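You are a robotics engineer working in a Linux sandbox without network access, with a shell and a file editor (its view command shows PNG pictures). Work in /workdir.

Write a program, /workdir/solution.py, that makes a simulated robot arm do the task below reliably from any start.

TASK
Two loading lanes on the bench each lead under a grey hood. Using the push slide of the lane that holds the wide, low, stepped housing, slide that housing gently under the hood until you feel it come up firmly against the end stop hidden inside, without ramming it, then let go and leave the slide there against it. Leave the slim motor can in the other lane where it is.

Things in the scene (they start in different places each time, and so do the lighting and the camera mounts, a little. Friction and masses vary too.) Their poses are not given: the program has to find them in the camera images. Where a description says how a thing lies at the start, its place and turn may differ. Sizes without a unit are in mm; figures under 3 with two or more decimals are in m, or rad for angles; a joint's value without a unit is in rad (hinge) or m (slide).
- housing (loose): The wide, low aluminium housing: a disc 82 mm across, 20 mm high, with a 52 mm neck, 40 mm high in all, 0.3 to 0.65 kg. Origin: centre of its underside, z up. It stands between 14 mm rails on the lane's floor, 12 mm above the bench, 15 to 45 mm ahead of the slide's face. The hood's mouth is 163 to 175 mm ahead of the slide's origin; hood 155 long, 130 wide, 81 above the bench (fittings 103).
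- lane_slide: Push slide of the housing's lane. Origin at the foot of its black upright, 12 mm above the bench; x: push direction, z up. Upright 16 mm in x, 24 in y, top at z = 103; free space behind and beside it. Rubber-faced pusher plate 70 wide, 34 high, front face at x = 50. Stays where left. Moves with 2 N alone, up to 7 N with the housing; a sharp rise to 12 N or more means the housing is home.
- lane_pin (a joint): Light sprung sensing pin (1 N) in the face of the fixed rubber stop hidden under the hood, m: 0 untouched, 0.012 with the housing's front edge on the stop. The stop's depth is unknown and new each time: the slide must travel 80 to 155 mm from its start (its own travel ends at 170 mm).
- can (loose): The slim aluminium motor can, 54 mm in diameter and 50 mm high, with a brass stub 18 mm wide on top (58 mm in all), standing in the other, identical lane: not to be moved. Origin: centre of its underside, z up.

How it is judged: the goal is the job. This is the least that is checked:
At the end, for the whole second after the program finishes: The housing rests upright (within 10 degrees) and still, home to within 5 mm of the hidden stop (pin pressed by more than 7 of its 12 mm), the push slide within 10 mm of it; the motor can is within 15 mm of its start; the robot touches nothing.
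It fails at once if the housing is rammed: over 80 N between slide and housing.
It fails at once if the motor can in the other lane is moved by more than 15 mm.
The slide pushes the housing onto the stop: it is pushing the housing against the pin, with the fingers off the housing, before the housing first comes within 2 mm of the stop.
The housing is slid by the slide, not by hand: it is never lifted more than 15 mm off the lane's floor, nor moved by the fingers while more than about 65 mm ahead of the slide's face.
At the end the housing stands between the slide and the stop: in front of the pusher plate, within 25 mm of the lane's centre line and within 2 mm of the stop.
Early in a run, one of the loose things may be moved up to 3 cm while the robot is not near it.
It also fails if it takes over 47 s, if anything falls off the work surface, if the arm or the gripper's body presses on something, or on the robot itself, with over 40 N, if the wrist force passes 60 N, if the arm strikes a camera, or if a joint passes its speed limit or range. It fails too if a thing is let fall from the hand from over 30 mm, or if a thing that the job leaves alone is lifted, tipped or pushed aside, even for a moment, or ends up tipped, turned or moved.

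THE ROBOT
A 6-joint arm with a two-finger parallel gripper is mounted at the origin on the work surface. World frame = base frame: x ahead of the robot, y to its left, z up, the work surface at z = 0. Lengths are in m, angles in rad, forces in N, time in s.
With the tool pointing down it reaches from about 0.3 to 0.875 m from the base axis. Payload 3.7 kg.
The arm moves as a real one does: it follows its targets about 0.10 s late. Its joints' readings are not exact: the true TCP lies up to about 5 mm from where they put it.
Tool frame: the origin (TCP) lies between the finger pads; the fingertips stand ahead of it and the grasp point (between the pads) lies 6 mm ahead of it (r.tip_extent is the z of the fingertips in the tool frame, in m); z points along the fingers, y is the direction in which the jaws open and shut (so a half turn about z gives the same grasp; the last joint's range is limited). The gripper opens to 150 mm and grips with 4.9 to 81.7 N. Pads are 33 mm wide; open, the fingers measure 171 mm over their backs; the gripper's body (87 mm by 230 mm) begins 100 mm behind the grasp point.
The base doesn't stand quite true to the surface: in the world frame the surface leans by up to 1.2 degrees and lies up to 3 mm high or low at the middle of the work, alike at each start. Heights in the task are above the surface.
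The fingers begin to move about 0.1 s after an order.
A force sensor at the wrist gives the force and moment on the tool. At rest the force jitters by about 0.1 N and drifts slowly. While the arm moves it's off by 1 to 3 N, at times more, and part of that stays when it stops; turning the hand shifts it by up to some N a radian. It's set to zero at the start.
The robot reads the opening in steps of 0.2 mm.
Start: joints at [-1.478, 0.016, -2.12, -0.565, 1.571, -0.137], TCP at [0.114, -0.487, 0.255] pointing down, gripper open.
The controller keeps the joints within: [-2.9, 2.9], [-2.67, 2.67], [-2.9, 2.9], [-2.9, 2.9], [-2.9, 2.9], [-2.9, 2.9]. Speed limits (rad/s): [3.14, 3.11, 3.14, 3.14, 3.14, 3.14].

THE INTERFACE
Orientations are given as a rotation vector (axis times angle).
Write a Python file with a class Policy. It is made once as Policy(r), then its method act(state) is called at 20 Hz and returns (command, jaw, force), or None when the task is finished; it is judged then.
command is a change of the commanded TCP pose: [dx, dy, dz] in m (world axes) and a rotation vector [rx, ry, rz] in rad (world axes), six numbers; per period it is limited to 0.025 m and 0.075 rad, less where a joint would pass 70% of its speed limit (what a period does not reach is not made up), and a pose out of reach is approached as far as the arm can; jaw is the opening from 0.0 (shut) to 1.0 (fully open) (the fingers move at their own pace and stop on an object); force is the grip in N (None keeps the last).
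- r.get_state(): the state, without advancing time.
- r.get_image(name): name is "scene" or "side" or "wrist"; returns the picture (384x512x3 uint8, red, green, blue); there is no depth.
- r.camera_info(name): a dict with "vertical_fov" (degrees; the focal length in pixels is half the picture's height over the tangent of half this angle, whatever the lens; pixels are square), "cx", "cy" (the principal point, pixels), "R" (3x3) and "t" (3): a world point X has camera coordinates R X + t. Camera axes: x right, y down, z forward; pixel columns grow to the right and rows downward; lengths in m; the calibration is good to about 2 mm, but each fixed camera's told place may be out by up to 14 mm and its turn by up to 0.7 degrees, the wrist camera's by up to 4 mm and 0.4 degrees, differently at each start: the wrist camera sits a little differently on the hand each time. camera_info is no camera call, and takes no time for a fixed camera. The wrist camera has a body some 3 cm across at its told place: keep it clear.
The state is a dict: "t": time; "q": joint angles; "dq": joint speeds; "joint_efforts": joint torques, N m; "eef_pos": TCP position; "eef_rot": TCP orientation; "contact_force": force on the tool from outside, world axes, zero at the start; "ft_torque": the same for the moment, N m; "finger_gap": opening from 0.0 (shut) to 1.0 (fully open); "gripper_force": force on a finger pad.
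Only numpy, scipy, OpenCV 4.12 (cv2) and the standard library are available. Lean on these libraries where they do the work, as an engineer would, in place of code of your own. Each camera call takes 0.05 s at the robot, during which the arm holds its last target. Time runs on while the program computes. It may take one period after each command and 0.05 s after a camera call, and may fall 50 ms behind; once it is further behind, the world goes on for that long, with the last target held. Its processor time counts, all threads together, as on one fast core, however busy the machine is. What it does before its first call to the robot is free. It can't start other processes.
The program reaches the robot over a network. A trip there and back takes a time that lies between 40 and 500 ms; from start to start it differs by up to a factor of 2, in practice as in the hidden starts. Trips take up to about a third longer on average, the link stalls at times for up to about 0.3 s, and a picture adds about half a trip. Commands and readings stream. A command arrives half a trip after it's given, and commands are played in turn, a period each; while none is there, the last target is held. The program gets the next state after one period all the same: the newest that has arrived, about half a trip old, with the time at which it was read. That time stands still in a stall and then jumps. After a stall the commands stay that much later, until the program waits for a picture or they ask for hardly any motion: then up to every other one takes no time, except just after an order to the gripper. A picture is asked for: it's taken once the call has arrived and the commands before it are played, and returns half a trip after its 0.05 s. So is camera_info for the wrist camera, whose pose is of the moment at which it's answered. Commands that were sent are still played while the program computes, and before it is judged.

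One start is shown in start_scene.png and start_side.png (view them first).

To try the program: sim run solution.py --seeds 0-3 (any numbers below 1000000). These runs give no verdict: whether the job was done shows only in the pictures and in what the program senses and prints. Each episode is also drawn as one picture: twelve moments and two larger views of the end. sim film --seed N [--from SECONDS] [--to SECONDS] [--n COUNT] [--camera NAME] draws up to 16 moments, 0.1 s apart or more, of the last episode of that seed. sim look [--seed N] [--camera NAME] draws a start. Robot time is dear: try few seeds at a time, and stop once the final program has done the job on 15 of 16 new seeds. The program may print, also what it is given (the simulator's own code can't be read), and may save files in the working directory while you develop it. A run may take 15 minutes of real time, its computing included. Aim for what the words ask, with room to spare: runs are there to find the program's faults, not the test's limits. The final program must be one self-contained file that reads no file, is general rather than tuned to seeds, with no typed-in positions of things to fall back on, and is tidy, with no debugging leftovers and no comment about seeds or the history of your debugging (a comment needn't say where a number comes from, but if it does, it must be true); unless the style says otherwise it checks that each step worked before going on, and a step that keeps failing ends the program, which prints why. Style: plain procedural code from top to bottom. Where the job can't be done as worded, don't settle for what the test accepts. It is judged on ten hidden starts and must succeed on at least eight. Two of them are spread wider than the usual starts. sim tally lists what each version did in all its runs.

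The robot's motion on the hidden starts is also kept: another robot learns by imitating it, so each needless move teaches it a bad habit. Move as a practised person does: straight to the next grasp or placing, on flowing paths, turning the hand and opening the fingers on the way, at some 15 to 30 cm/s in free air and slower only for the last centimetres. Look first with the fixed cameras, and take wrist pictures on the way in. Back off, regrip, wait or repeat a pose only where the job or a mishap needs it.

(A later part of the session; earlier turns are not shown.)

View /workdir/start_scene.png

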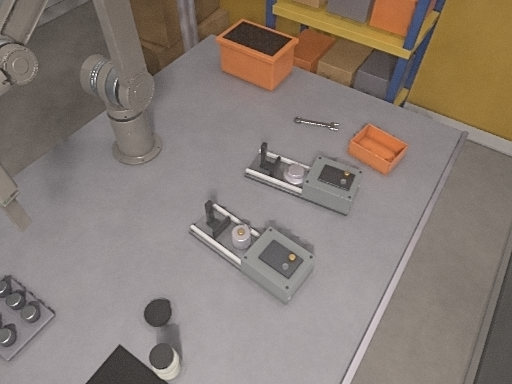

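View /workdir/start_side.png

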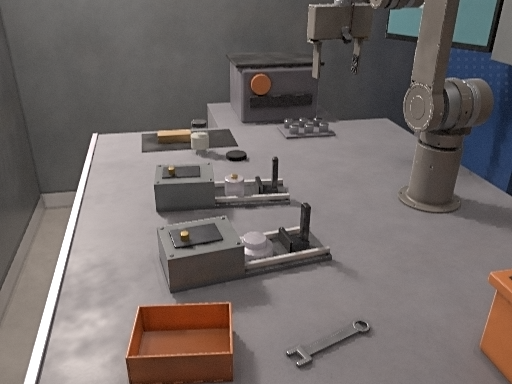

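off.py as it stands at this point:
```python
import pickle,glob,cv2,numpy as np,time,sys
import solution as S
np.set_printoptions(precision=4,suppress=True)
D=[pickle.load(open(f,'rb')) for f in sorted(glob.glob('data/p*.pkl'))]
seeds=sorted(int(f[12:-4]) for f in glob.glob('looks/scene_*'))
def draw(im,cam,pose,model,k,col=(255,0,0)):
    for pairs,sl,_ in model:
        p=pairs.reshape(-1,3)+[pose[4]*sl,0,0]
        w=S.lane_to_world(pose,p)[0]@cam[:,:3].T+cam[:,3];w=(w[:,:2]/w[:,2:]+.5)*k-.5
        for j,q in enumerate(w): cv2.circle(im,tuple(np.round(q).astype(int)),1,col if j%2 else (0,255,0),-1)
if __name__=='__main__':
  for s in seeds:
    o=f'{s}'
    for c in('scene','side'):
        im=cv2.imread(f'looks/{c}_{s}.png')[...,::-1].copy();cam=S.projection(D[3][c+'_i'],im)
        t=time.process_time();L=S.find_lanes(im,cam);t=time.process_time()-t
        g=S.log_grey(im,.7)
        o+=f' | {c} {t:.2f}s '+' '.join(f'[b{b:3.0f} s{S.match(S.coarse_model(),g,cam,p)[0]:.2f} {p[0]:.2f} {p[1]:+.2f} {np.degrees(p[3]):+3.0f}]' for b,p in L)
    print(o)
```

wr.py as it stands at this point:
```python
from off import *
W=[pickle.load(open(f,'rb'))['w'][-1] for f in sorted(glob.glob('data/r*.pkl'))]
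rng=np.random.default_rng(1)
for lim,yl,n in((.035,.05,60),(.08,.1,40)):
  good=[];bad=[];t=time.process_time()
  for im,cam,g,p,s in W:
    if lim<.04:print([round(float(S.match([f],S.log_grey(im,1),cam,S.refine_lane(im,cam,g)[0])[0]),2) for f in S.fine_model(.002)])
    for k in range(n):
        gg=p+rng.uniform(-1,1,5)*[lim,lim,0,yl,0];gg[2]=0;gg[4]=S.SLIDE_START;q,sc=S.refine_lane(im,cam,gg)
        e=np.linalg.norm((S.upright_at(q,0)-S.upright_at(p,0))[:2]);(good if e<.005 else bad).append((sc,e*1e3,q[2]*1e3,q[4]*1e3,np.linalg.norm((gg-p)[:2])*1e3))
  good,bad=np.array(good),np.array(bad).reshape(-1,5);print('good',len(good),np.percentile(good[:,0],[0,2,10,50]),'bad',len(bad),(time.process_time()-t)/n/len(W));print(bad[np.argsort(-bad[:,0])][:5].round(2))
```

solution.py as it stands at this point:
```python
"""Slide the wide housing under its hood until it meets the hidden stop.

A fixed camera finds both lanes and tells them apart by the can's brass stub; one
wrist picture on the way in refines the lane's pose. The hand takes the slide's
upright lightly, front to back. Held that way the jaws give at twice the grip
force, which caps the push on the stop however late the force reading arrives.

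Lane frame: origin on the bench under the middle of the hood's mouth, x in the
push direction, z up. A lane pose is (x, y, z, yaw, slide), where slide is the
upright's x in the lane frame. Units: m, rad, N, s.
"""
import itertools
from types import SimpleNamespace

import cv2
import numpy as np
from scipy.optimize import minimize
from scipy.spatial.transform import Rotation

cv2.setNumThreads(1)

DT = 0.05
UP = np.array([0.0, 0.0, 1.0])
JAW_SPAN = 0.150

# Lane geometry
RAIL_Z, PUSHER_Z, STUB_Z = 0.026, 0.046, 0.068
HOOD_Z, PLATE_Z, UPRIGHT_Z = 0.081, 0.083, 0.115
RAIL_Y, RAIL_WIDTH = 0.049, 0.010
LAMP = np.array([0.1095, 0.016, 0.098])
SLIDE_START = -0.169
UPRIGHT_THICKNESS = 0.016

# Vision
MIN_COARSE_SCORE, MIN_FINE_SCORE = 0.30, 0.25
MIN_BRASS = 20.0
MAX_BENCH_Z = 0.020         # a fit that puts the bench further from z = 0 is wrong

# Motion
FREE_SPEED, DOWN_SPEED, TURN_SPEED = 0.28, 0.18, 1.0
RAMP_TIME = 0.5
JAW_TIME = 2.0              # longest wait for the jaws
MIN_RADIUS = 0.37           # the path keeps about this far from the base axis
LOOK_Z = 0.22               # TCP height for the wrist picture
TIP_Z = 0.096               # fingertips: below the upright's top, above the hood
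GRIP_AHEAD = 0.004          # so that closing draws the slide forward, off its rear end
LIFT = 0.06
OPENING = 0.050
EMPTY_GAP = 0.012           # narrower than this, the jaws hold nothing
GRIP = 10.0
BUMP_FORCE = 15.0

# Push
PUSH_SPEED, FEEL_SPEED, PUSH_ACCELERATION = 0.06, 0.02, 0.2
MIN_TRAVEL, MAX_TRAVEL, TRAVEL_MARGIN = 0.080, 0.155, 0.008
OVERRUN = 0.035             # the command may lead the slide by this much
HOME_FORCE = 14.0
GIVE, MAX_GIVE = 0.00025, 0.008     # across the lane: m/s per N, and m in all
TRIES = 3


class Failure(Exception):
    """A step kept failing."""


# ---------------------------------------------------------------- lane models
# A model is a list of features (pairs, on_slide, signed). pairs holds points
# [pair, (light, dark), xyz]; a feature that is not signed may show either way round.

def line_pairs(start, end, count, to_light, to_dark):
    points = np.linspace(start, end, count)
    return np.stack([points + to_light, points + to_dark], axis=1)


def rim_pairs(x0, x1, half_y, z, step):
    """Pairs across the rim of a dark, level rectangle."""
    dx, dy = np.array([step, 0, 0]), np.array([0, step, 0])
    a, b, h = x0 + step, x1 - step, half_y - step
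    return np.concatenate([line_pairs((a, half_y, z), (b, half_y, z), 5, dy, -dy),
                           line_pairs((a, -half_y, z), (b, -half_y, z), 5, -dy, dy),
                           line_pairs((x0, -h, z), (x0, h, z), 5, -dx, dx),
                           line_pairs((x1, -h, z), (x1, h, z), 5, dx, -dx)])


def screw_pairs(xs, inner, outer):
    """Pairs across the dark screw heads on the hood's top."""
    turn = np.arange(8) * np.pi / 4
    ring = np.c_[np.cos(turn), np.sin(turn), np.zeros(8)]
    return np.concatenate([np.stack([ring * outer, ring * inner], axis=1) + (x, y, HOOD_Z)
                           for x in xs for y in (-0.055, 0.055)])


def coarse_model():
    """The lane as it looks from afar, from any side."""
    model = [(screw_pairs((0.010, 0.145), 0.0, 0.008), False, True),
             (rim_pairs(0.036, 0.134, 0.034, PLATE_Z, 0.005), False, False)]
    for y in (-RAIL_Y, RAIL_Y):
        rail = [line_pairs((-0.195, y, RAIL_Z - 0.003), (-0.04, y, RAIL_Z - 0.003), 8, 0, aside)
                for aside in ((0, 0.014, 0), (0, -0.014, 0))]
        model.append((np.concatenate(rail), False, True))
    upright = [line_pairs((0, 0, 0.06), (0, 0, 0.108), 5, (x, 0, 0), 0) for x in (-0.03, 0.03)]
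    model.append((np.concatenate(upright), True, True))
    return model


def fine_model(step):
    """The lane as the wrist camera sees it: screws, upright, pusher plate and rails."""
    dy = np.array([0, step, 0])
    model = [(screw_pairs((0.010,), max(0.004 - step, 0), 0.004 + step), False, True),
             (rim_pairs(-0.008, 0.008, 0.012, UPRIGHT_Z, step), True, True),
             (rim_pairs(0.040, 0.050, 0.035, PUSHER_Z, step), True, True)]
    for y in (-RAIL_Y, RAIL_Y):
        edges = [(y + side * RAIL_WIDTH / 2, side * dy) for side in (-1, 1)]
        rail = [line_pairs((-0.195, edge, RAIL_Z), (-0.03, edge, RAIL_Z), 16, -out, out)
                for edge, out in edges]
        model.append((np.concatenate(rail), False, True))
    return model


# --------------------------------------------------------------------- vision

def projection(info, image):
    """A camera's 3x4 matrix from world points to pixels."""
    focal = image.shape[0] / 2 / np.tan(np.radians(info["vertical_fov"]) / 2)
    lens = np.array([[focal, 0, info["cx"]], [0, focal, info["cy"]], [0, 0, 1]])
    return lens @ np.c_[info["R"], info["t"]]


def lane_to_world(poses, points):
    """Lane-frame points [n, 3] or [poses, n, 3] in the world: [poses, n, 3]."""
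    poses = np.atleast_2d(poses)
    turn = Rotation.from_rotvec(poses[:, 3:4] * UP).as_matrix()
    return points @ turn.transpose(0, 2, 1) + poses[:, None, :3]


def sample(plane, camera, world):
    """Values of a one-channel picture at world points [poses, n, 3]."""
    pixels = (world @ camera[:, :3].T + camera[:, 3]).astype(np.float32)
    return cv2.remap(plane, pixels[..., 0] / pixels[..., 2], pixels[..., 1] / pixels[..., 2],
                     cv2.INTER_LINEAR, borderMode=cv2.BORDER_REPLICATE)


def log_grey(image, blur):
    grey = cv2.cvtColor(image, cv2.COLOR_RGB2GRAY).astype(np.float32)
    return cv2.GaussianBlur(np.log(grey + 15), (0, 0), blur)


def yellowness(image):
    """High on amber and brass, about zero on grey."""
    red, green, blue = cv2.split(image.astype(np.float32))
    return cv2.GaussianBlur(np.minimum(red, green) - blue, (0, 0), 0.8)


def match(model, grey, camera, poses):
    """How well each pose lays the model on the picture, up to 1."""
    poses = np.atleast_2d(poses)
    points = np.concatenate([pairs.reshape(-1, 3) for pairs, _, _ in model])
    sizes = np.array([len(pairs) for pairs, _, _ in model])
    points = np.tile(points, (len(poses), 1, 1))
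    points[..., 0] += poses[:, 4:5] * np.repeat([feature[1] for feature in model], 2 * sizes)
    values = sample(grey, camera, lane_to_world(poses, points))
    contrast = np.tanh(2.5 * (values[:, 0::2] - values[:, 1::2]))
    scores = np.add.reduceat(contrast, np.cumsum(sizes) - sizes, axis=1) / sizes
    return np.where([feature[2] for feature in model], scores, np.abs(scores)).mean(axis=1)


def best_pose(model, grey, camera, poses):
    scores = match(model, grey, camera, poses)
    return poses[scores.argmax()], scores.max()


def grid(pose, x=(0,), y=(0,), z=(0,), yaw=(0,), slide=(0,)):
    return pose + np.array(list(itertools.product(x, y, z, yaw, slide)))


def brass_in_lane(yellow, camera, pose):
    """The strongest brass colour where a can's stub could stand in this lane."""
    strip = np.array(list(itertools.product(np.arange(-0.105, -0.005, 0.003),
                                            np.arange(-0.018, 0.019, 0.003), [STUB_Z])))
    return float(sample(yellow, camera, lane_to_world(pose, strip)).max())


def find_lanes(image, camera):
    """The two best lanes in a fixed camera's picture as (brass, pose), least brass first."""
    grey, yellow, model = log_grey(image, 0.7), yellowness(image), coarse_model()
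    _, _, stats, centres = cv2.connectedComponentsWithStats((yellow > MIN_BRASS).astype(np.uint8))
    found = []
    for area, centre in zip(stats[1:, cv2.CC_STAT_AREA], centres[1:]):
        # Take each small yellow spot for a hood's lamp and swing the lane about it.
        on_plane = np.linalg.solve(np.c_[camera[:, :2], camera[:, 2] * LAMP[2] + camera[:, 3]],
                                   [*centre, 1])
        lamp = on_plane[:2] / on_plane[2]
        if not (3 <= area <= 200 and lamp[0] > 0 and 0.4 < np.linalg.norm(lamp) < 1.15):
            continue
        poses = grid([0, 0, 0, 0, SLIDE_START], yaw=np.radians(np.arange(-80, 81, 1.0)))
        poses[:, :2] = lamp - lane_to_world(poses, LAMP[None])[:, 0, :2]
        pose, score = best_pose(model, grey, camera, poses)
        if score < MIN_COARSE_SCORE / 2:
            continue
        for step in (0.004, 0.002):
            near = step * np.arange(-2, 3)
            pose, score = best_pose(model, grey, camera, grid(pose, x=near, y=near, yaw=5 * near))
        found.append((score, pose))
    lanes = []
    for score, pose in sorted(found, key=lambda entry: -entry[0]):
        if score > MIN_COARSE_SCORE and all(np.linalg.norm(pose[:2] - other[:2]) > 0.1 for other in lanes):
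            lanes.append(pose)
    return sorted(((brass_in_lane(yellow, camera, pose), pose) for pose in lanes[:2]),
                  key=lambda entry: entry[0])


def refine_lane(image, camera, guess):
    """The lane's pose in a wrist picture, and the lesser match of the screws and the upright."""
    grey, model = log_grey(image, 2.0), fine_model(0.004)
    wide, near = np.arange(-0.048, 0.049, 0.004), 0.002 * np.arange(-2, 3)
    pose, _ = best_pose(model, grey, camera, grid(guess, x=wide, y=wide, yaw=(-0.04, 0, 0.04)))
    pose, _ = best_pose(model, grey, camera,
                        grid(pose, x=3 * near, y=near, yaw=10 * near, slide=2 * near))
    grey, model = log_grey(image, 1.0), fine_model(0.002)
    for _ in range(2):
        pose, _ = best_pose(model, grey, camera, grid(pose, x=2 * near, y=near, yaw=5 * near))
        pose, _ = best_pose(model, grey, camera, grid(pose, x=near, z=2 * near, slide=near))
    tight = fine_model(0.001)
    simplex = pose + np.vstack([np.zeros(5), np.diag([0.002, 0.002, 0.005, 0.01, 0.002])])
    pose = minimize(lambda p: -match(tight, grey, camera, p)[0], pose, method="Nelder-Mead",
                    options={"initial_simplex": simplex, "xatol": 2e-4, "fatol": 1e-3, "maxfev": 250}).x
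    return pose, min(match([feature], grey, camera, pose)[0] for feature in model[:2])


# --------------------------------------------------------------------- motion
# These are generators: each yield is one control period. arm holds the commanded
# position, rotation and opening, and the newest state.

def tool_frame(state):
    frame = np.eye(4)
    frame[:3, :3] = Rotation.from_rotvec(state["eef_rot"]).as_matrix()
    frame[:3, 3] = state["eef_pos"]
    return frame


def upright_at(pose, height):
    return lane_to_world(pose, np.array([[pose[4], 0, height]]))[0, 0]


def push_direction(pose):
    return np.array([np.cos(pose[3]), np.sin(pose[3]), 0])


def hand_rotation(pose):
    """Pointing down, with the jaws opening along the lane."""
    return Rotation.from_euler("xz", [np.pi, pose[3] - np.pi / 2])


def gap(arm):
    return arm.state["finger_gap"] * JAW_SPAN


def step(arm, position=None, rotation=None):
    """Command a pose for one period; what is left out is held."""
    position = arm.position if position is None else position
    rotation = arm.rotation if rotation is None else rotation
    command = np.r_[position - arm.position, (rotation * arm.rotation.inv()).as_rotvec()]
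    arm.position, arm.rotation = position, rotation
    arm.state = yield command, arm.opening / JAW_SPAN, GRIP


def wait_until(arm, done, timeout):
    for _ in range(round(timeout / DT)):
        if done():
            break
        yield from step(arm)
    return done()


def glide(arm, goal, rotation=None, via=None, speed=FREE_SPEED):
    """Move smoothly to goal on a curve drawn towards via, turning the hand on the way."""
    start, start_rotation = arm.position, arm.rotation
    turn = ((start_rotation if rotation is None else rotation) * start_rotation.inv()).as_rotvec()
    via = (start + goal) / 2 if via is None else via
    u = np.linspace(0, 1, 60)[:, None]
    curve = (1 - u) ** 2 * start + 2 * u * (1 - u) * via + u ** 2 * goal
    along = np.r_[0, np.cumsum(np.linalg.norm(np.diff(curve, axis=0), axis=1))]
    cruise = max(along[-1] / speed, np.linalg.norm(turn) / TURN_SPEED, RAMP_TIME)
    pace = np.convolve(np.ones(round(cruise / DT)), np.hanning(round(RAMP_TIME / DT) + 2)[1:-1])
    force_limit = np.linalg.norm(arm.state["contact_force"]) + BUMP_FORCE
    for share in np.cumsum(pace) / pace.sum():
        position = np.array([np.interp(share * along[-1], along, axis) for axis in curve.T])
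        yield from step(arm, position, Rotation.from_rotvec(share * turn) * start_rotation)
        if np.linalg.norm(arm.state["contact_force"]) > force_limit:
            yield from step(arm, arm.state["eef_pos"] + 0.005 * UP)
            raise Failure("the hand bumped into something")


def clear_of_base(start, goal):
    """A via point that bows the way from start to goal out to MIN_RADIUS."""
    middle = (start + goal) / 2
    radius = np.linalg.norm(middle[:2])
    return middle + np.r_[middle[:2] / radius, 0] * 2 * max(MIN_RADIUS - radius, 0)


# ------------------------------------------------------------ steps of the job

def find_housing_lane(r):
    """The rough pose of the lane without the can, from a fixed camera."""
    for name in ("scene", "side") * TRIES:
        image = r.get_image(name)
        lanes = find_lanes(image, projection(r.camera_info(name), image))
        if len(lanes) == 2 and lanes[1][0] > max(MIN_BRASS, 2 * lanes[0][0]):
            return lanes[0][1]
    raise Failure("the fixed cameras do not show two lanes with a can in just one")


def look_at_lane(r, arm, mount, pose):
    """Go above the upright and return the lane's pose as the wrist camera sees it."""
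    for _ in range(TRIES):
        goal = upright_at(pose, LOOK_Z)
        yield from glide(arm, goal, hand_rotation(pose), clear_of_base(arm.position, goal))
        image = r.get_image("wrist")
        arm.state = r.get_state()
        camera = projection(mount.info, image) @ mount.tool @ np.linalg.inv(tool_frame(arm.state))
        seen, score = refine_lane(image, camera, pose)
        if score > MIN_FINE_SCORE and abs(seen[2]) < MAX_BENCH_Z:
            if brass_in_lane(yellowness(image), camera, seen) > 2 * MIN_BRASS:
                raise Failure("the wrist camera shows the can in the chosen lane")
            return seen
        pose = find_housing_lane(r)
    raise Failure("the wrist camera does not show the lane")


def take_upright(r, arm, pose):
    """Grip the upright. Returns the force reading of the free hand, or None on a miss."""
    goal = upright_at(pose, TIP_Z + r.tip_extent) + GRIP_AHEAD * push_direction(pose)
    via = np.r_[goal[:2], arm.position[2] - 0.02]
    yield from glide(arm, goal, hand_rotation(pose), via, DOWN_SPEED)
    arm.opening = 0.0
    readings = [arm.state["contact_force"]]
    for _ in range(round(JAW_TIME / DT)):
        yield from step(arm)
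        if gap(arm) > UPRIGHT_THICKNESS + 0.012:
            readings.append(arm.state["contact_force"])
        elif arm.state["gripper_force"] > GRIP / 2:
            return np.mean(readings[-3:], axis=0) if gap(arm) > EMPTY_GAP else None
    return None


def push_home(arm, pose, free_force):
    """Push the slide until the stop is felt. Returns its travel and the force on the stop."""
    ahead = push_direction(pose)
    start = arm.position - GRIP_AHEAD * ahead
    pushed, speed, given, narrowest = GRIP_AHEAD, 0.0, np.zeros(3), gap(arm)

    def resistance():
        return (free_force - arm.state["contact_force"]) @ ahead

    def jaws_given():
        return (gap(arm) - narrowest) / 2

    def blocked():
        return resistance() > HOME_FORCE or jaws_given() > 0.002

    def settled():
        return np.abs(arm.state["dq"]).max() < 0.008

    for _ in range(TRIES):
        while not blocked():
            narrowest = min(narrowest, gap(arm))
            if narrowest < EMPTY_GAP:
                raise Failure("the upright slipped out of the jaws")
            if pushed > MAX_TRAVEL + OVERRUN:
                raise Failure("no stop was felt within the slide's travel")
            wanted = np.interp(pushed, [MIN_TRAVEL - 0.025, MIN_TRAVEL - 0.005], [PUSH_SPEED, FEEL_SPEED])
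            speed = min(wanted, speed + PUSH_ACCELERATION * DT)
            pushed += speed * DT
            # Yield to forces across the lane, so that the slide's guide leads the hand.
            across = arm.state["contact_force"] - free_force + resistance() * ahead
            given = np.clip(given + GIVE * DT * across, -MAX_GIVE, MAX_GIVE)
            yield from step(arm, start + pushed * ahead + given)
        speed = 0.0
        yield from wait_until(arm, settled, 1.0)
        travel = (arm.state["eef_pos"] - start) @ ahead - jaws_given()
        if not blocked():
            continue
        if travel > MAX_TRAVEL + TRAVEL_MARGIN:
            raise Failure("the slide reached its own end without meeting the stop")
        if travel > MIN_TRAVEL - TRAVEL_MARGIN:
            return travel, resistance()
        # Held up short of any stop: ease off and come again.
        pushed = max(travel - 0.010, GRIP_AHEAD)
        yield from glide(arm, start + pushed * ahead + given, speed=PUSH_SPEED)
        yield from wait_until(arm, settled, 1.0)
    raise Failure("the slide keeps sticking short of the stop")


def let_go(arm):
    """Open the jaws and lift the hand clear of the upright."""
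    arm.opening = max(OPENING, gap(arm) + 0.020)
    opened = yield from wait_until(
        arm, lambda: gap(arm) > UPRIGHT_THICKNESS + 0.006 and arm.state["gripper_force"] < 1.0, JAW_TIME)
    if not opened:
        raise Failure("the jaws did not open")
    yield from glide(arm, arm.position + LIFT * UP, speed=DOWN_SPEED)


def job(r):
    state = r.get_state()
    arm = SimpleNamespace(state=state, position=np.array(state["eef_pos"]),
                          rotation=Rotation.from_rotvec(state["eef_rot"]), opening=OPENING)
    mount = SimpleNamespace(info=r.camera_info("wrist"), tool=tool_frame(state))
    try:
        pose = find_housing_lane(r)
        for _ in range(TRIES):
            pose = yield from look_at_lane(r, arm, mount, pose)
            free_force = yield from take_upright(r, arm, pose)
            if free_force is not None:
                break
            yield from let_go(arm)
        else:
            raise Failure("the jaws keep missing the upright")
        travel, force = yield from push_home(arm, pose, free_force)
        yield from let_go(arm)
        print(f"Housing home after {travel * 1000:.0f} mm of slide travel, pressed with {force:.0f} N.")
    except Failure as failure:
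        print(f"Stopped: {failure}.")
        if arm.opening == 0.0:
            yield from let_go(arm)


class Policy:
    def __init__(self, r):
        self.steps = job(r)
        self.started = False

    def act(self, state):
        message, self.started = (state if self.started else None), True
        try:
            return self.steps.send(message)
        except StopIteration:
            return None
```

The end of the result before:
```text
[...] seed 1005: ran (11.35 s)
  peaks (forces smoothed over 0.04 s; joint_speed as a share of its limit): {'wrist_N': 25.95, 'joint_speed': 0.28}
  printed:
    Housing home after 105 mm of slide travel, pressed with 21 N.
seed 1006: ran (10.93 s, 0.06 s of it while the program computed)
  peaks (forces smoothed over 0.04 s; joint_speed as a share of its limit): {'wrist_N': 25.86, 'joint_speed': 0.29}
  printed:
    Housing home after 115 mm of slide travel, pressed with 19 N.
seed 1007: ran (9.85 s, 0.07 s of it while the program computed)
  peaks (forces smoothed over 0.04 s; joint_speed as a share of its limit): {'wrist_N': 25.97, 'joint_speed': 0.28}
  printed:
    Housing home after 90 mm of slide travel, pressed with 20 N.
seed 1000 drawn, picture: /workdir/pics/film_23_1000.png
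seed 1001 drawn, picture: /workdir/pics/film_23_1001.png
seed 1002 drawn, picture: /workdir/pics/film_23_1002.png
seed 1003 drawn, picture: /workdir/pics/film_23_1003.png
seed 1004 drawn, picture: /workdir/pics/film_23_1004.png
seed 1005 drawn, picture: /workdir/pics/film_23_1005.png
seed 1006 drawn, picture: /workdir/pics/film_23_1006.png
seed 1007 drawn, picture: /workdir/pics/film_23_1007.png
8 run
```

```bash
cd /workdir; cat > ends.py <<'E'
import cv2,glob,sys,numpy as np
im=[cv2.resize(cv2.imread(f)[675:],None,fx=.75,fy=.75,interpolation=cv2.INTER_AREA) for f in sorted(glob.glob(sys.argv[1]))]
cv2.imwrite('a.png',np.vstack([np.hstack(im[i:i+2]) for i in range(0,len(im),2)]))
E
python3 ends.py 'pics/film_23_*'; sim film --seed 1004 --camera side --from 4 --to 12 --n 12
```

View /workdir/a.png

```text
picture: /workdir/pics/part_0_1004.png
```

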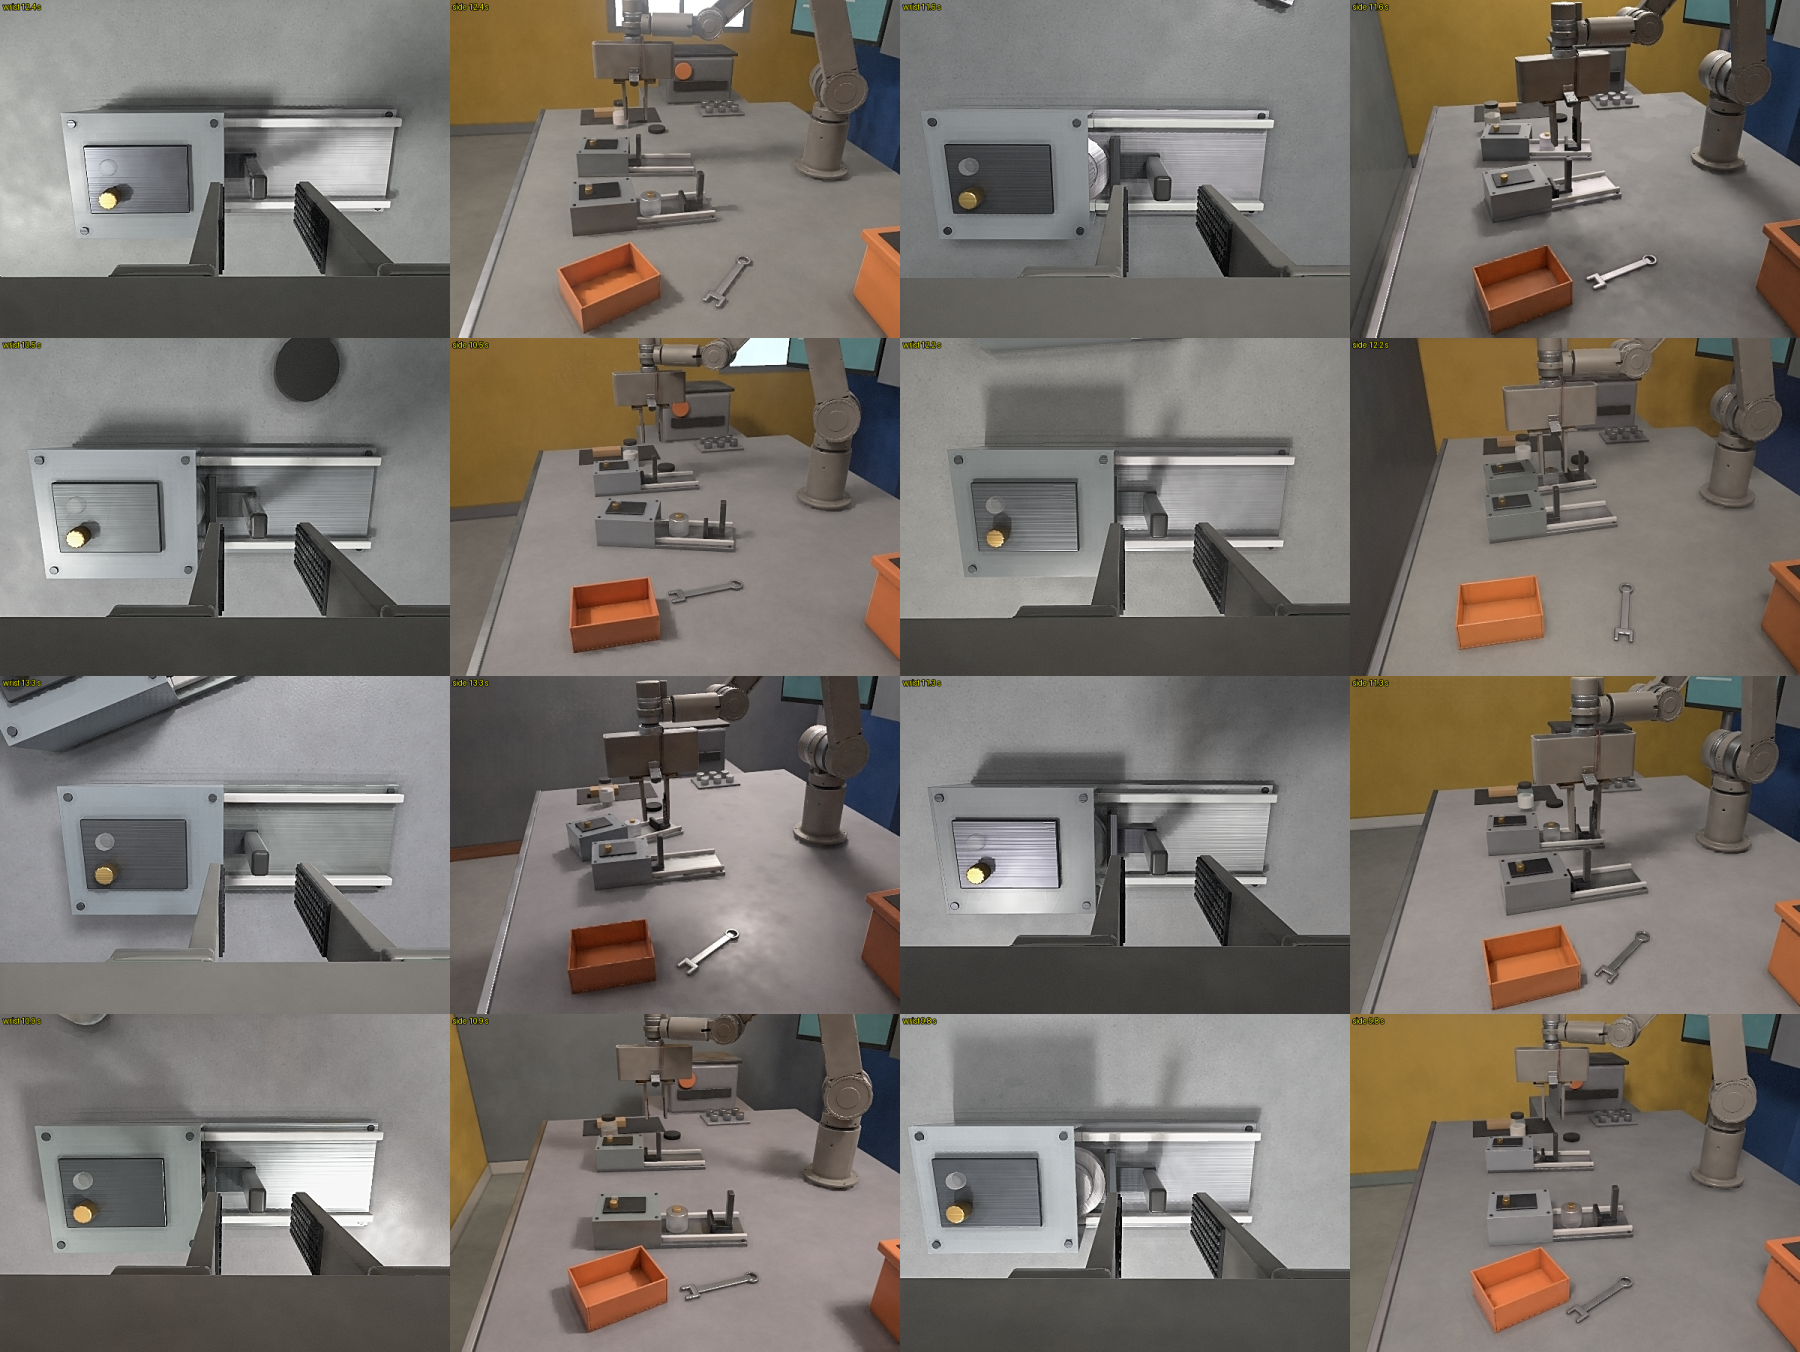

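```bash
cd /workdir; cat > gl.py <<'E'
from off import *
W=[pickle.load(open(f,'rb'))['w'][-1] for f in sorted(glob.glob('data/r*.pkl'))]
rng=np.random.default_rng(1);M=S.fine_model(.002)
for gain in(1.0,1.3):
 for im,cam,g,p,s in W:
    p,_=S.refine_lane(im,cam,g);im=im.copy()
    w=S.lane_to_world(p,np.array([[.01,-.055,.081],[.01,.055,.081]]))[0]@cam[:,:3].T+cam[:,3]
    for q in w[:,:2]/w[:,2:]:
        q=np.round(q).astype(int);cv2.circle(im,tuple(q),5 if gain==1 else 4,np.clip(im[q[1],q[0]-10]*gain,0,255).tolist(),-1)
    o=[]
    for k in range(30):
        gg=p+rng.uniform(-1,1,5)*[.03,.03,0,.04,0];gg[2]=0;gg[4]=S.SLIDE_START;q,sc=S.refine_lane(im,cam,gg)
        d=(S.upright_at(q,0)-S.upright_at(p,0))*1e3;G=S.log_grey(im,1)
        o.append([np.linalg.norm(d[:2]),abs(d[2]),sc,S.match(M[1:2],G,cam,q)[0],S.match(M[3:],G,cam,q)[0]])
    o=np.array(o);print(gain,'maxerr',o[:,:2].max(0).round(1),'nbad',(o[:,0]>5).sum(),'min score/upright/rails',o[:,2:].min(0).round(2))
E
OMP_NUM_THREADS=1 python3 gl.py
```

View /workdir/pics/part_0_1004.png

```text
1.0 maxerr [0.3 1.6] nbad 0 min score/upright/rails [-0.02  0.63  0.77]
1.0 maxerr [1.1 4.5] nbad 0 min score/upright/rails [-0.01  0.53  0.78]
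1.0 maxerr [0.8 2.4] nbad 0 min score/upright/rails [-0.    0.71  0.85]
1.0 maxerr [0.9 3.3] nbad 0 min score/upright/rails [0.51 0.51 0.55]
1.0 maxerr [0.6 3. ] nbad 0 min score/upright/rails [0.02 0.77 0.7 ]
1.0 maxerr [0.6 1.9] nbad 0 min score/upright/rails [-0.01  0.84  0.79]
1.0 maxerr [ 2.2 17.3] nbad 0 min score/upright/rails [-0.01  0.72  0.65]
1.0 maxerr [1.  3.9] nbad 0 min score/upright/rails [-0.01  0.63  0.78]
1.0 maxerr [1.  5.1] nbad 0 min score/upright/rails [-0.02  0.87  0.72]
1.3 maxerr [0.2 1.3] nbad 0 min score/upright/rails [-0.01  0.62  0.77]
1.3 maxerr [ 1.2 11.6] nbad 0 min score/upright/rails [0.   0.47 0.78]
1.3 maxerr [0.7 2.9] nbad 0 min score/upright/rails [0.1  0.63 0.86]
1.3 maxerr [0.6 3.2] nbad 0 min score/upright/rails [0.51 0.51 0.55]
1.3 maxerr [37.6  2.9] nbad 3 min score/upright/rails [-0.    0.39  0.7 ]
1.3 maxerr [0.5 1.8] nbad 0 min score/upright/rails [-0.01  0.85  0.82]
1.3 maxerr [ 2.7 19.1] nbad 0 min score/upright/rails [-0.01  0.71  0.61]
1.3 maxerr [0.7 2.4] nbad 0 min score/upright/rails [0.07 0.62 0.69]
1.3 maxerr [0.9 4.8] nbad 0 min score/upright/rails [0.08 0.87 0.72]
```

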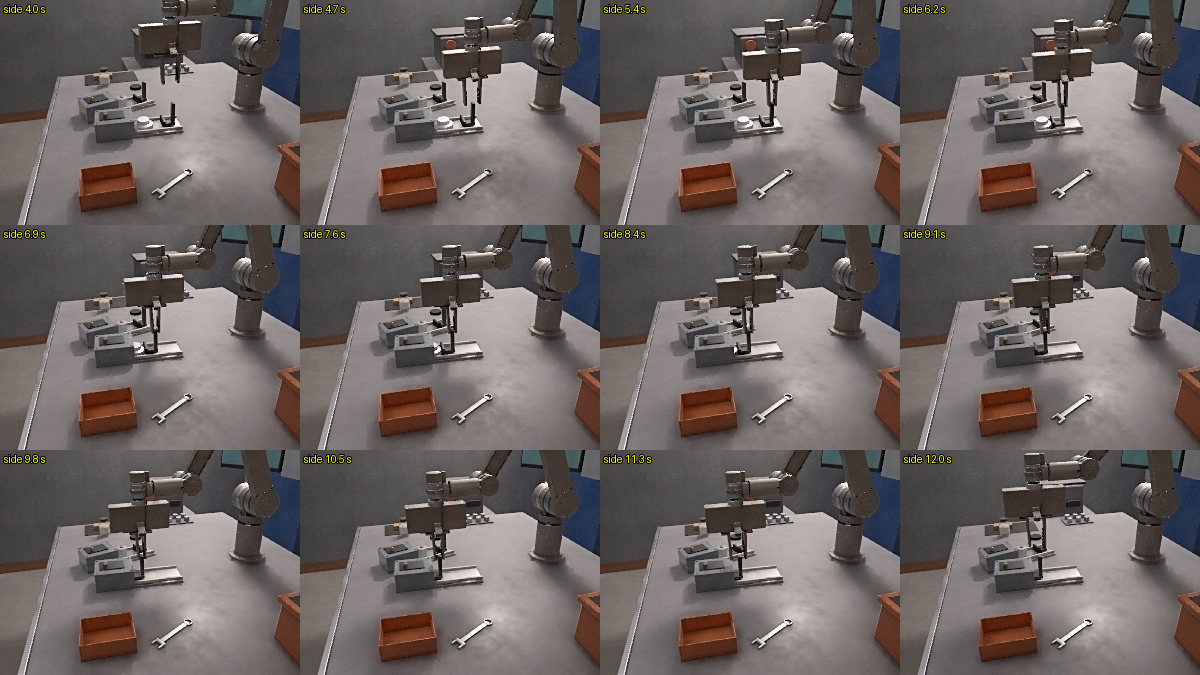

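```bash
cd /workdir; python3 - <<'E'
s=open('solution.py').read()
def rep(a,b):
    global s
    assert s.count(a)==1,a
    s=s.replace(a,b)
rep("    return pose, min(match([feature], grey, camera, pose)[0] for feature in model[:2])\n",
"""    _, upright, _, *rails = (match([feature], grey, camera, pose)[0] for feature in model)
    pose[2] = np.clip(pose[2], -MAX_BENCH_Z, MAX_BENCH_Z)
    return pose, min(upright, np.mean(rails))
""")
rep("the lesser match of the screws and the upright.","the lesser match of the upright and the rails.")
rep("MAX_BENCH_Z = 0.020         # a fit that puts the bench further from z = 0 is wrong","MAX_BENCH_Z = 0.008         # bound on the fitted height of the bench")
rep("MIN_COARSE_SCORE, MIN_FINE_SCORE = 0.30, 0.25","MIN_MATCH = 0.30")
rep("if score > MIN_FINE_SCORE and abs(seen[2]) < MAX_BENCH_Z:","if score > MIN_MATCH:")
s=s.replace("MIN_COARSE_SCORE","MIN_MATCH")
rep("OVERRUN = 0.035             # the command may lead the slide by this much","OVERRUN = 0.035             # give up once the command is this far past MAX_TRAVEL")
open('solution.py','w').write(s)
E
OMP_NUM_THREADS=1 python3 wr.py | tail -8; sim run solution.py --seeds 2000-2007 2>&1 | grep -v printed; python3 ends.py 'pics/film_*_200?.png'
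```

View /workdir/a.png

```text
good 540 [0.5245 0.5342 0.5468 0.7004] bad 0 0.06129914969999999
[]
good 176 [0.0791 0.3997 0.539  0.6995] bad 184 0.05951157111944445
[[   0.47   36.93    4.53 -161.44   65.55]
 [   0.47   36.9     4.94 -161.66   60.42]
 [   0.47   36.93    5.13 -172.97   80.24]
 [   0.47   36.88    5.13 -172.4    62.69]
 [   0.39   37.13    6.27 -173.42   66.46]]
seed 2000: ran (9.76 s, 0.07 s of it while the program computed)
  peaks (forces smoothed over 0.04 s; joint_speed as a share of its limit): {'wrist_N': 26.8, 'joint_speed': 0.25}
    Housing home after 90 mm of slide travel, pressed with 20 N.
seed 2001: ran (11.29 s, 0.05 s of it while the program computed)
  peaks (forces smoothed over 0.04 s; joint_speed as a share of its limit): {'wrist_N': 27.34, 'joint_speed': 0.23}
    Housing home after 122 mm of slide travel, pressed with 20 N.
seed 2002: ran (11.17 s, 0.07 s of it while the program computed)
  peaks (forces smoothed over 0.04 s; joint_speed as a share of its limit): {'wrist_N': 25.85, 'joint_speed': 0.3}
    Housing home after 112 mm of slide travel, pressed with 20 N.
seed 2003: ran (11.75 s, 0.07 s of it while the program computed)
  peaks (forces smoothed over 0.04 s; joint_speed as a share of its limit): {'wrist_N': 27.28, 'joint_speed': 0.22}
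    Housing home after 122 mm of slide travel, pressed with 18 N.
seed 2004: ran (10.7 s)
  peaks (forces smoothed over 0.04 s; joint_speed as a share of its limit): {'wrist_N': 25.85, 'joint_speed': 0.26}
    Housing home after 111 mm of slide travel, pressed with 20 N.
seed 2005: ran (12.42 s, 0.07 s of it while the program computed)
  peaks (forces smoothed over 0.04 s; joint_speed as a share of its limit): {'wrist_N': 25.95, 'joint_speed': 0.25}
    Housing home after 111 mm of slide travel, pressed with 20 N.
seed 2006: ran (12.34 s, 0.07 s of it while the program computed)
  peaks (forces smoothed over 0.04 s; joint_speed as a share of its limit): {'wrist_N': 26.8, 'joint_speed': 0.28}
    Housing home after 132 mm of slide travel, pressed with 19 N.
seed 2007: ran (10.06 s, 0.07 s of it while the program computed)
  peaks (forces smoothed over 0.04 s; joint_speed as a share of its limit): {'wrist_N': 25.89, 'joint_speed': 0.23}
    Housing home after 104 mm of slide travel, pressed with 20 N.
seed 2000 drawn, picture: /workdir/pics/film_31_2000.png
seed 2001 drawn, picture: /workdir/pics/film_31_2001.png
seed 2002 drawn, picture: /workdir/pics/film_31_2002.png
seed 2003 drawn, picture: /workdir/pics/film_31_2003.png
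seed 2004 drawn, picture: /workdir/pics/film_31_2004.png
seed 2005 drawn, picture: /workdir/pics/film_31_2005.png
seed 2006 drawn, picture: /workdir/pics/film_31_2006.png
seed 2007 drawn, picture: /workdir/pics/film_31_2007.png
8 run
```

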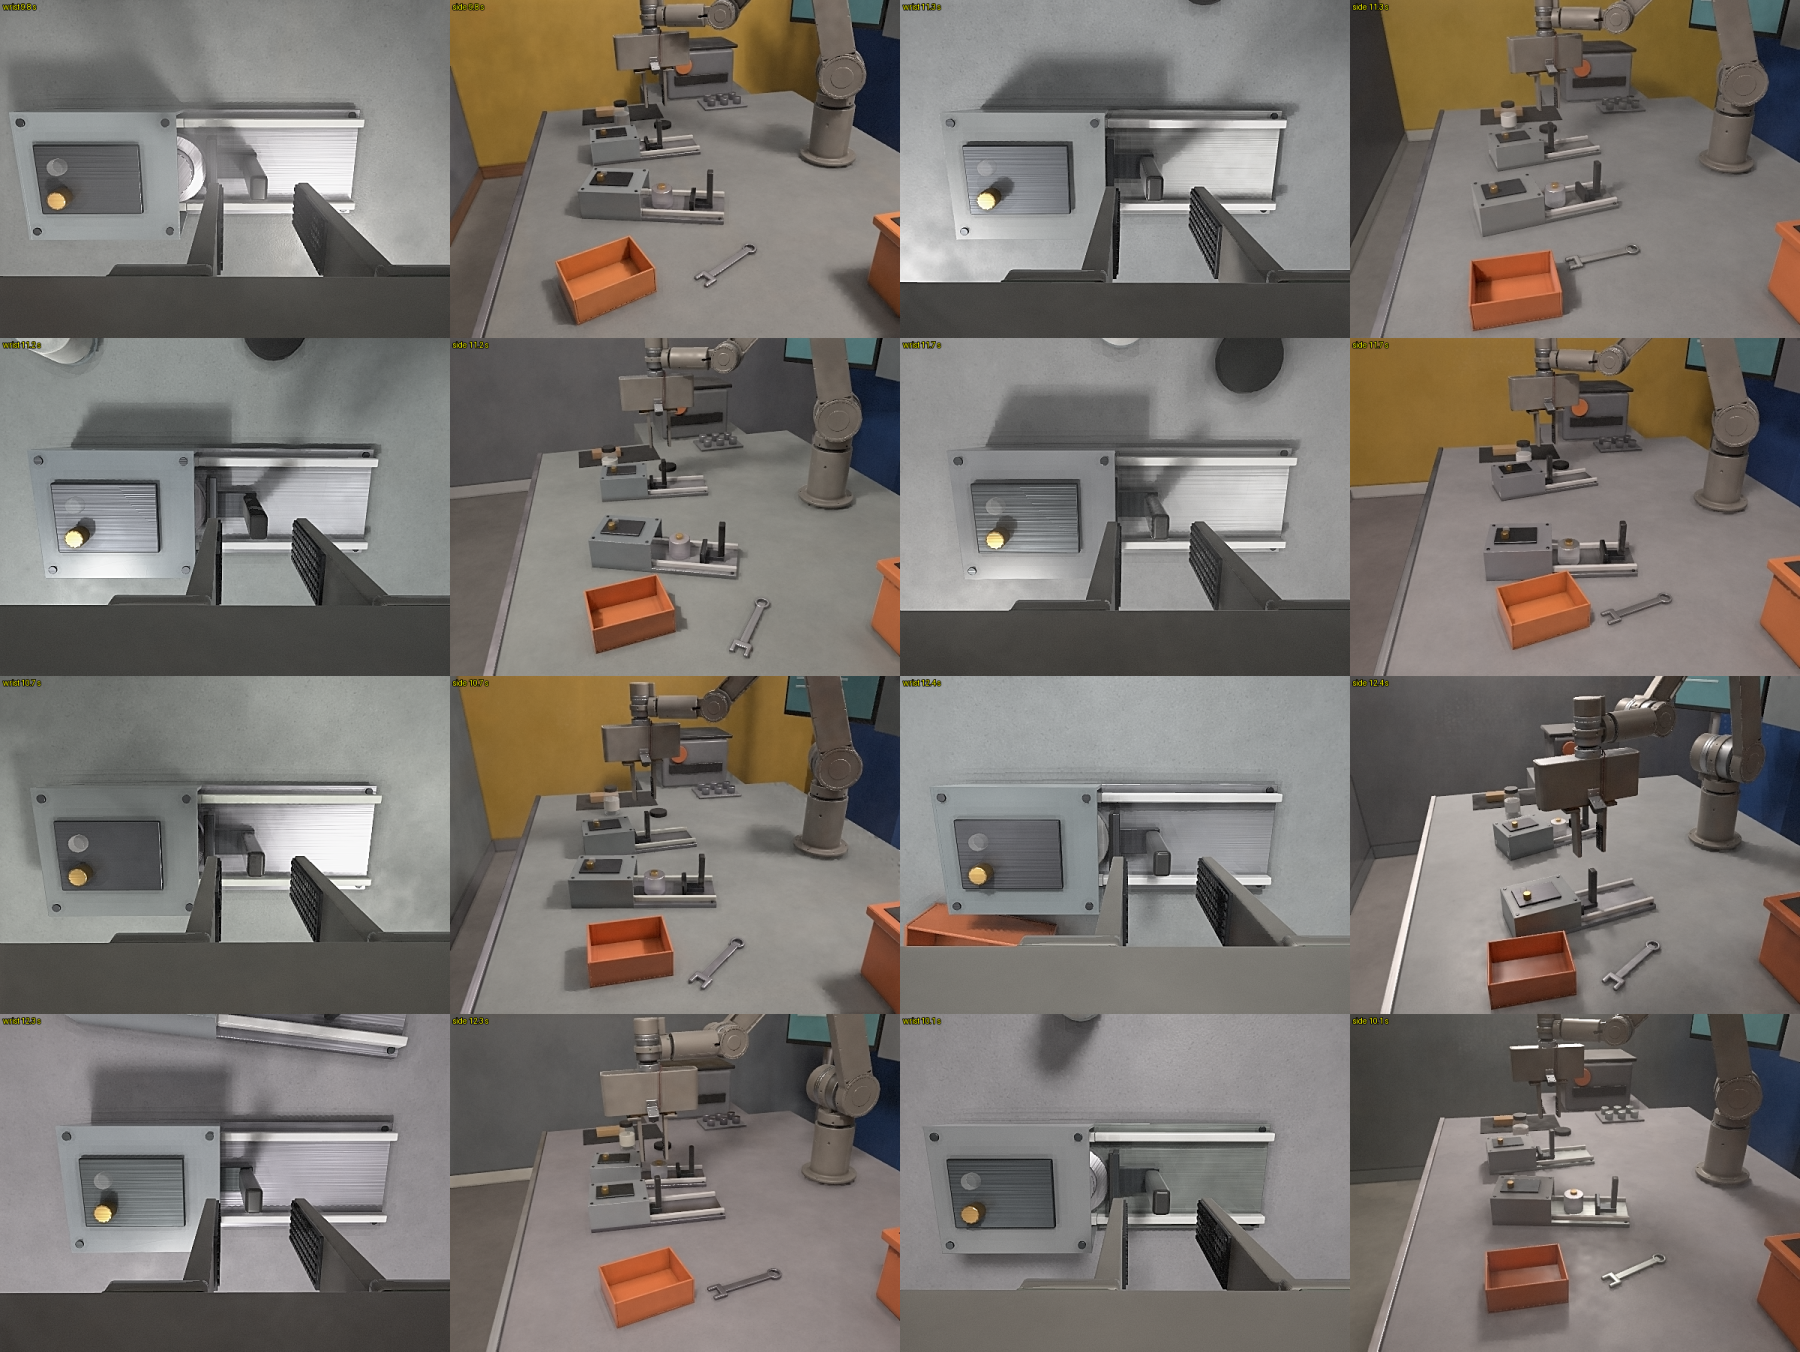

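```bash
cd /workdir; sim run solution.py --seeds 2008-2015 2>&1 | grep -v -e printed -e drawn; rm a.png; python3 - <<'E'
import cv2,glob,numpy as np
fs=[glob.glob(f'pics/film_*_{s}.png')[0] for s in range(2008,2016)]
im=[cv2.resize(cv2.imread(f)[675:],None,fx=.75,fy=.75,interpolation=cv2.INTER_AREA) for f in fs]
cv2.imwrite('a.png',np.vstack([np.hstack(im[i:i+2]) for i in range(0,8,2)]))
E
sim tally; tail -45 solution.py
```

View /workdir/a.png

```text
seed 2008: ran (11.31 s, 0.07 s of it while the program computed)
  peaks (forces smoothed over 0.04 s; joint_speed as a share of its limit): {'wrist_N': 26.3, 'joint_speed': 0.31}
    Housing home after 119 mm of slide travel, pressed with 20 N.
seed 2009: ran (10.79 s, 0.07 s of it while the program computed)
  peaks (forces smoothed over 0.04 s; joint_speed as a share of its limit): {'wrist_N': 26.3, 'joint_speed': 0.28}
    Housing home after 95 mm of slide travel, pressed with 20 N.
seed 2010: ran (11.18 s, 0.06 s of it while the program computed)
  peaks (forces smoothed over 0.04 s; joint_speed as a share of its limit): {'wrist_N': 25.37, 'joint_speed': 0.29}
    Housing home after 101 mm of slide travel, pressed with 20 N.
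seed 2011: ran (11.1 s, 0.08 s of it while the program computed)
  peaks (forces smoothed over 0.04 s; joint_speed as a share of its limit): {'wrist_N': 25.63, 'joint_speed': 0.27}
    Housing home after 122 mm of slide travel, pressed with 20 N.
seed 2012: ran (12.77 s, 0.07 s of it while the program computed)
  peaks (forces smoothed over 0.04 s; joint_speed as a share of its limit): {'wrist_N': 26.63, 'joint_speed': 0.28}
    Housing home after 125 mm of slide travel, pressed with 20 N.
seed 2013: ran (10.79 s, 0.05 s of it while the program computed)
  peaks (forces smoothed over 0.04 s; joint_speed as a share of its limit): {'wrist_N': 27.29, 'joint_speed': 0.24}
    Housing home after 115 mm of slide travel, pressed with 20 N.
seed 2014: ran (14.29 s, 0.08 s of it while the program computed)
  peaks (forces smoothed over 0.04 s; joint_speed as a share of its limit): {'wrist_N': 26.68, 'joint_speed': 0.27}
    Housing home after 143 mm of slide travel, pressed with 20 N.
seed 2015: ran (12.1 s, 0.05 s of it while the program computed)
  peaks (forces smoothed over 0.04 s; joint_speed as a share of its limit): {'wrist_N': 27.13, 'joint_speed': 0.28}
    Housing home after 143 mm of slide travel, pressed with 20 N.
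8 run
version 1, probe.py: 4 runs, on seeds 0-3; peak wrist force 0 N, highest fall 0 mm, largest shift of a thing to be left alone 0 mm
version 2, probe2.py: 1 runs, on seeds 0; peak wrist force 51 N, highest fall 0 mm, largest shift of a thing to be left alone 0 mm
version 3, probe3.py: 1 runs, on seeds 0; peak wrist force 22 N, highest fall 0 mm, largest shift of a thing to be left alone 0 mm
version 4, dev.py: 3 runs, on seeds 0-2; peak wrist force 27 N, highest fall 0 mm, largest shift of a thing to be left alone 0 mm
version 5, dev.py: 6 runs, on seeds 3,100,106,116,118-119; peak wrist force 27 N, highest fall 0 mm, largest shift of a thing to be left alone 0 mm
version 6, solution.py: 8 runs, on seeds 1000-1007; peak wrist force 27 N, highest fall 0 mm, largest shift of a thing to be left alone 0 mm
version 7, solution.py as it stands: 16 runs, on seeds 2000-2015; peak wrist force 27 N, highest fall 0 mm, largest shift of a thing to be left alone 0 mm
def let_go(arm):
    """Open the jaws and lift the hand clear of the upright."""
    arm.opening = max(OPENING, gap(arm) + 0.020)
    opened = yield from wait_until(
        arm, lambda: gap(arm) > UPRIGHT_THICKNESS + 0.006 and arm.state["gripper_force"] < 1.0, JAW_TIME)
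    if not opened:
        raise Failure("the jaws did not open")
    yield from glide(arm, arm.position + LIFT * UP, speed=DOWN_SPEED)


def job(r):
    state = r.get_state()
    arm = SimpleNamespace(state=state, position=np.array(state["eef_pos"]),
                          rotation=Rotation.from_rotvec(state["eef_rot"]), opening=OPENING)
    mount = SimpleNamespace(info=r.camera_info("wrist"), tool=tool_frame(state))
    try:
        pose = find_housing_lane(r)
        for _ in range(TRIES):
            pose = yield from look_at_lane(r, arm, mount, pose)
            free_force = yield from take_upright(r, arm, pose)
            if free_force is not None:
                break
            yield from let_go(arm)
        else:
            raise Failure("the jaws keep missing the upright")
        travel, force = yield from push_home(arm, pose, free_force)
        yield from let_go(arm)
        print(f"Housing home after {travel * 1000:.0f} mm of slide travel, pressed with {force:.0f} N.")
    except Failure as failure:
        print(f"Stopped: {failure}.")
        if arm.opening == 0.0:
            yield from let_go(arm)


class Policy:
    def __init__(self, r):
        self.steps = job(r)
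        self.started = False

    def act(self, state):
        message, self.started = (state if self.started else None), True
        try:
            return self.steps.send(message)
        except StopIteration:
            return None
```

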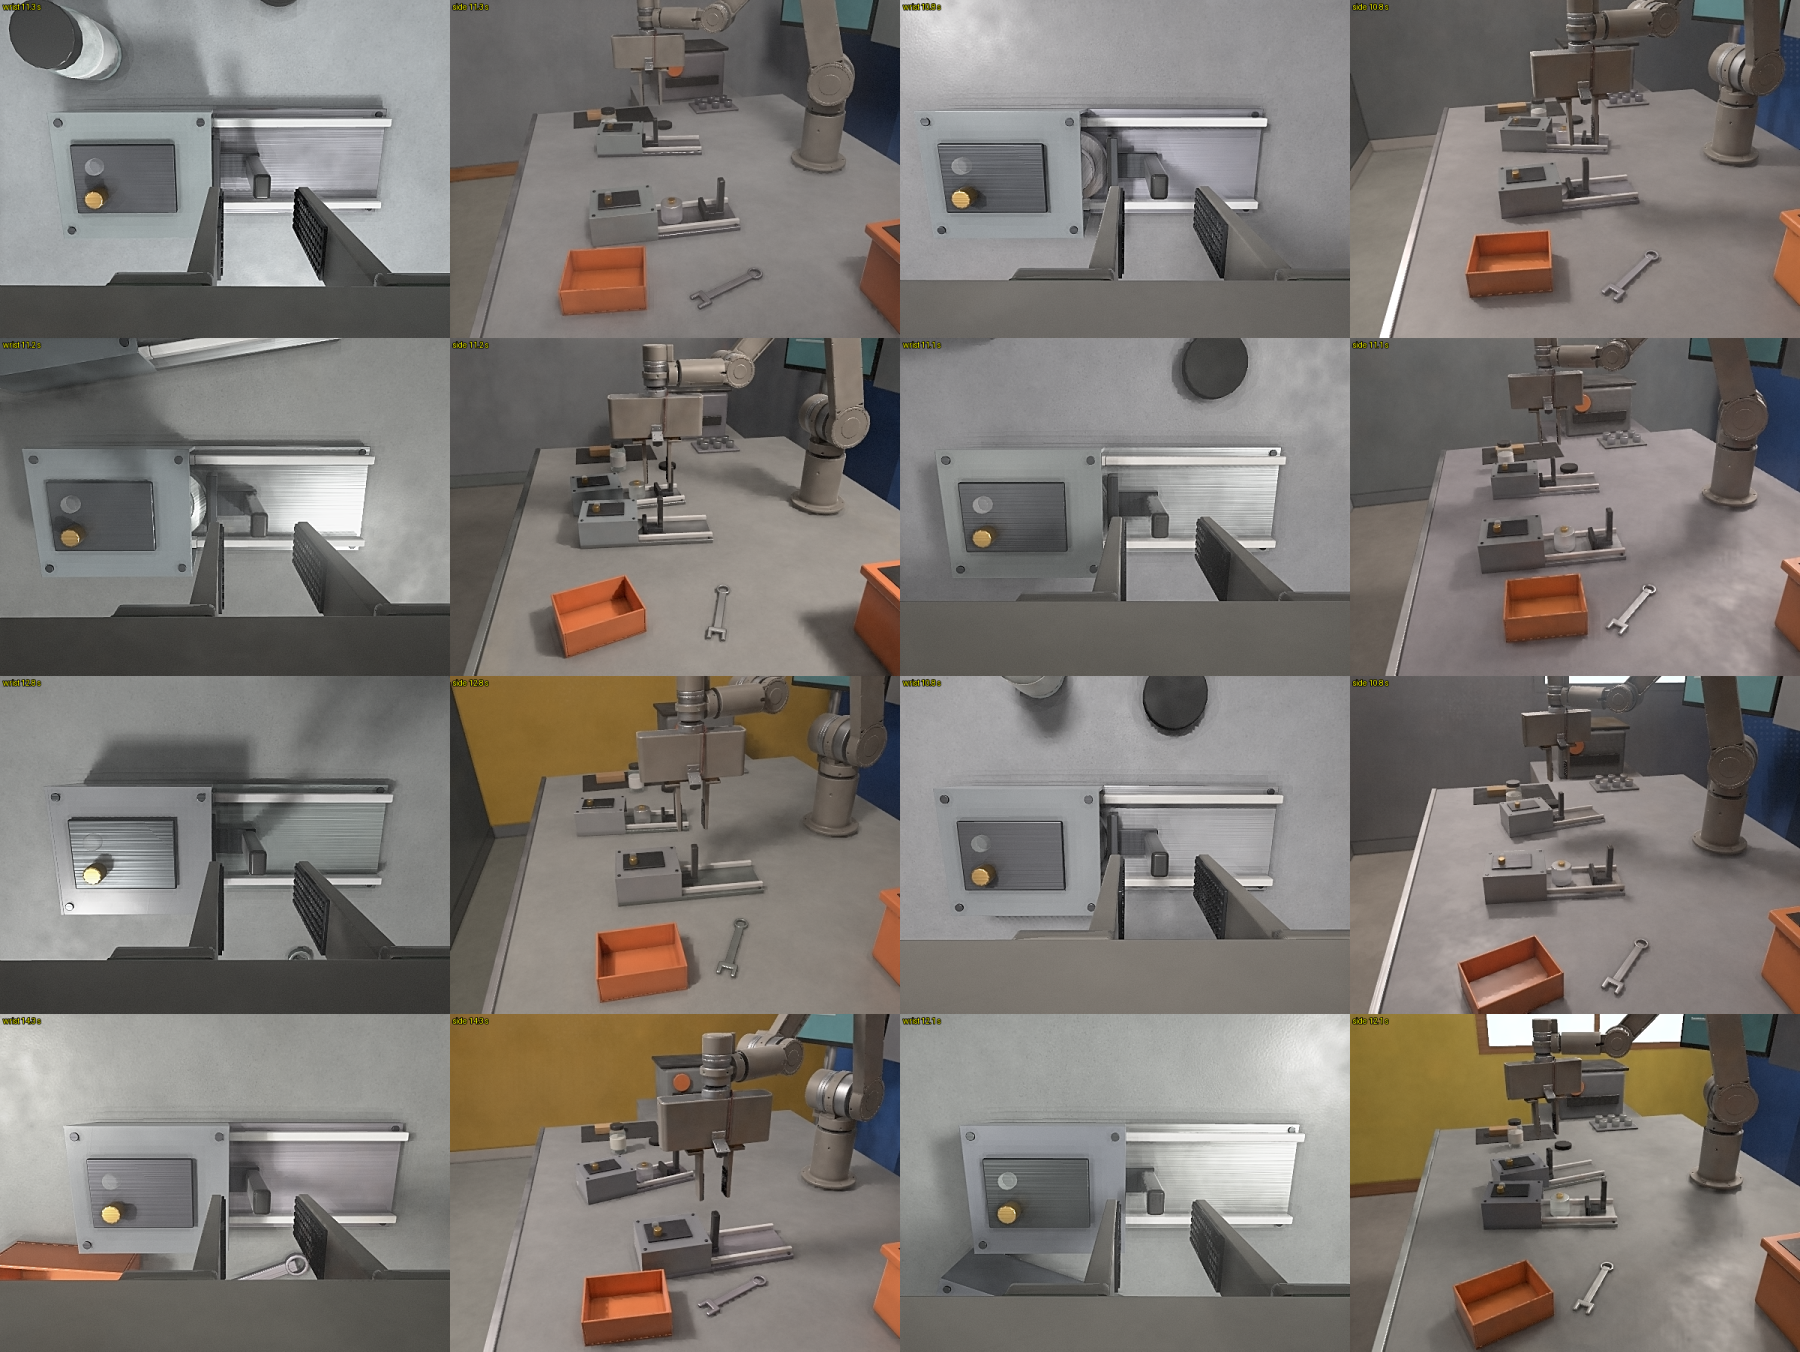

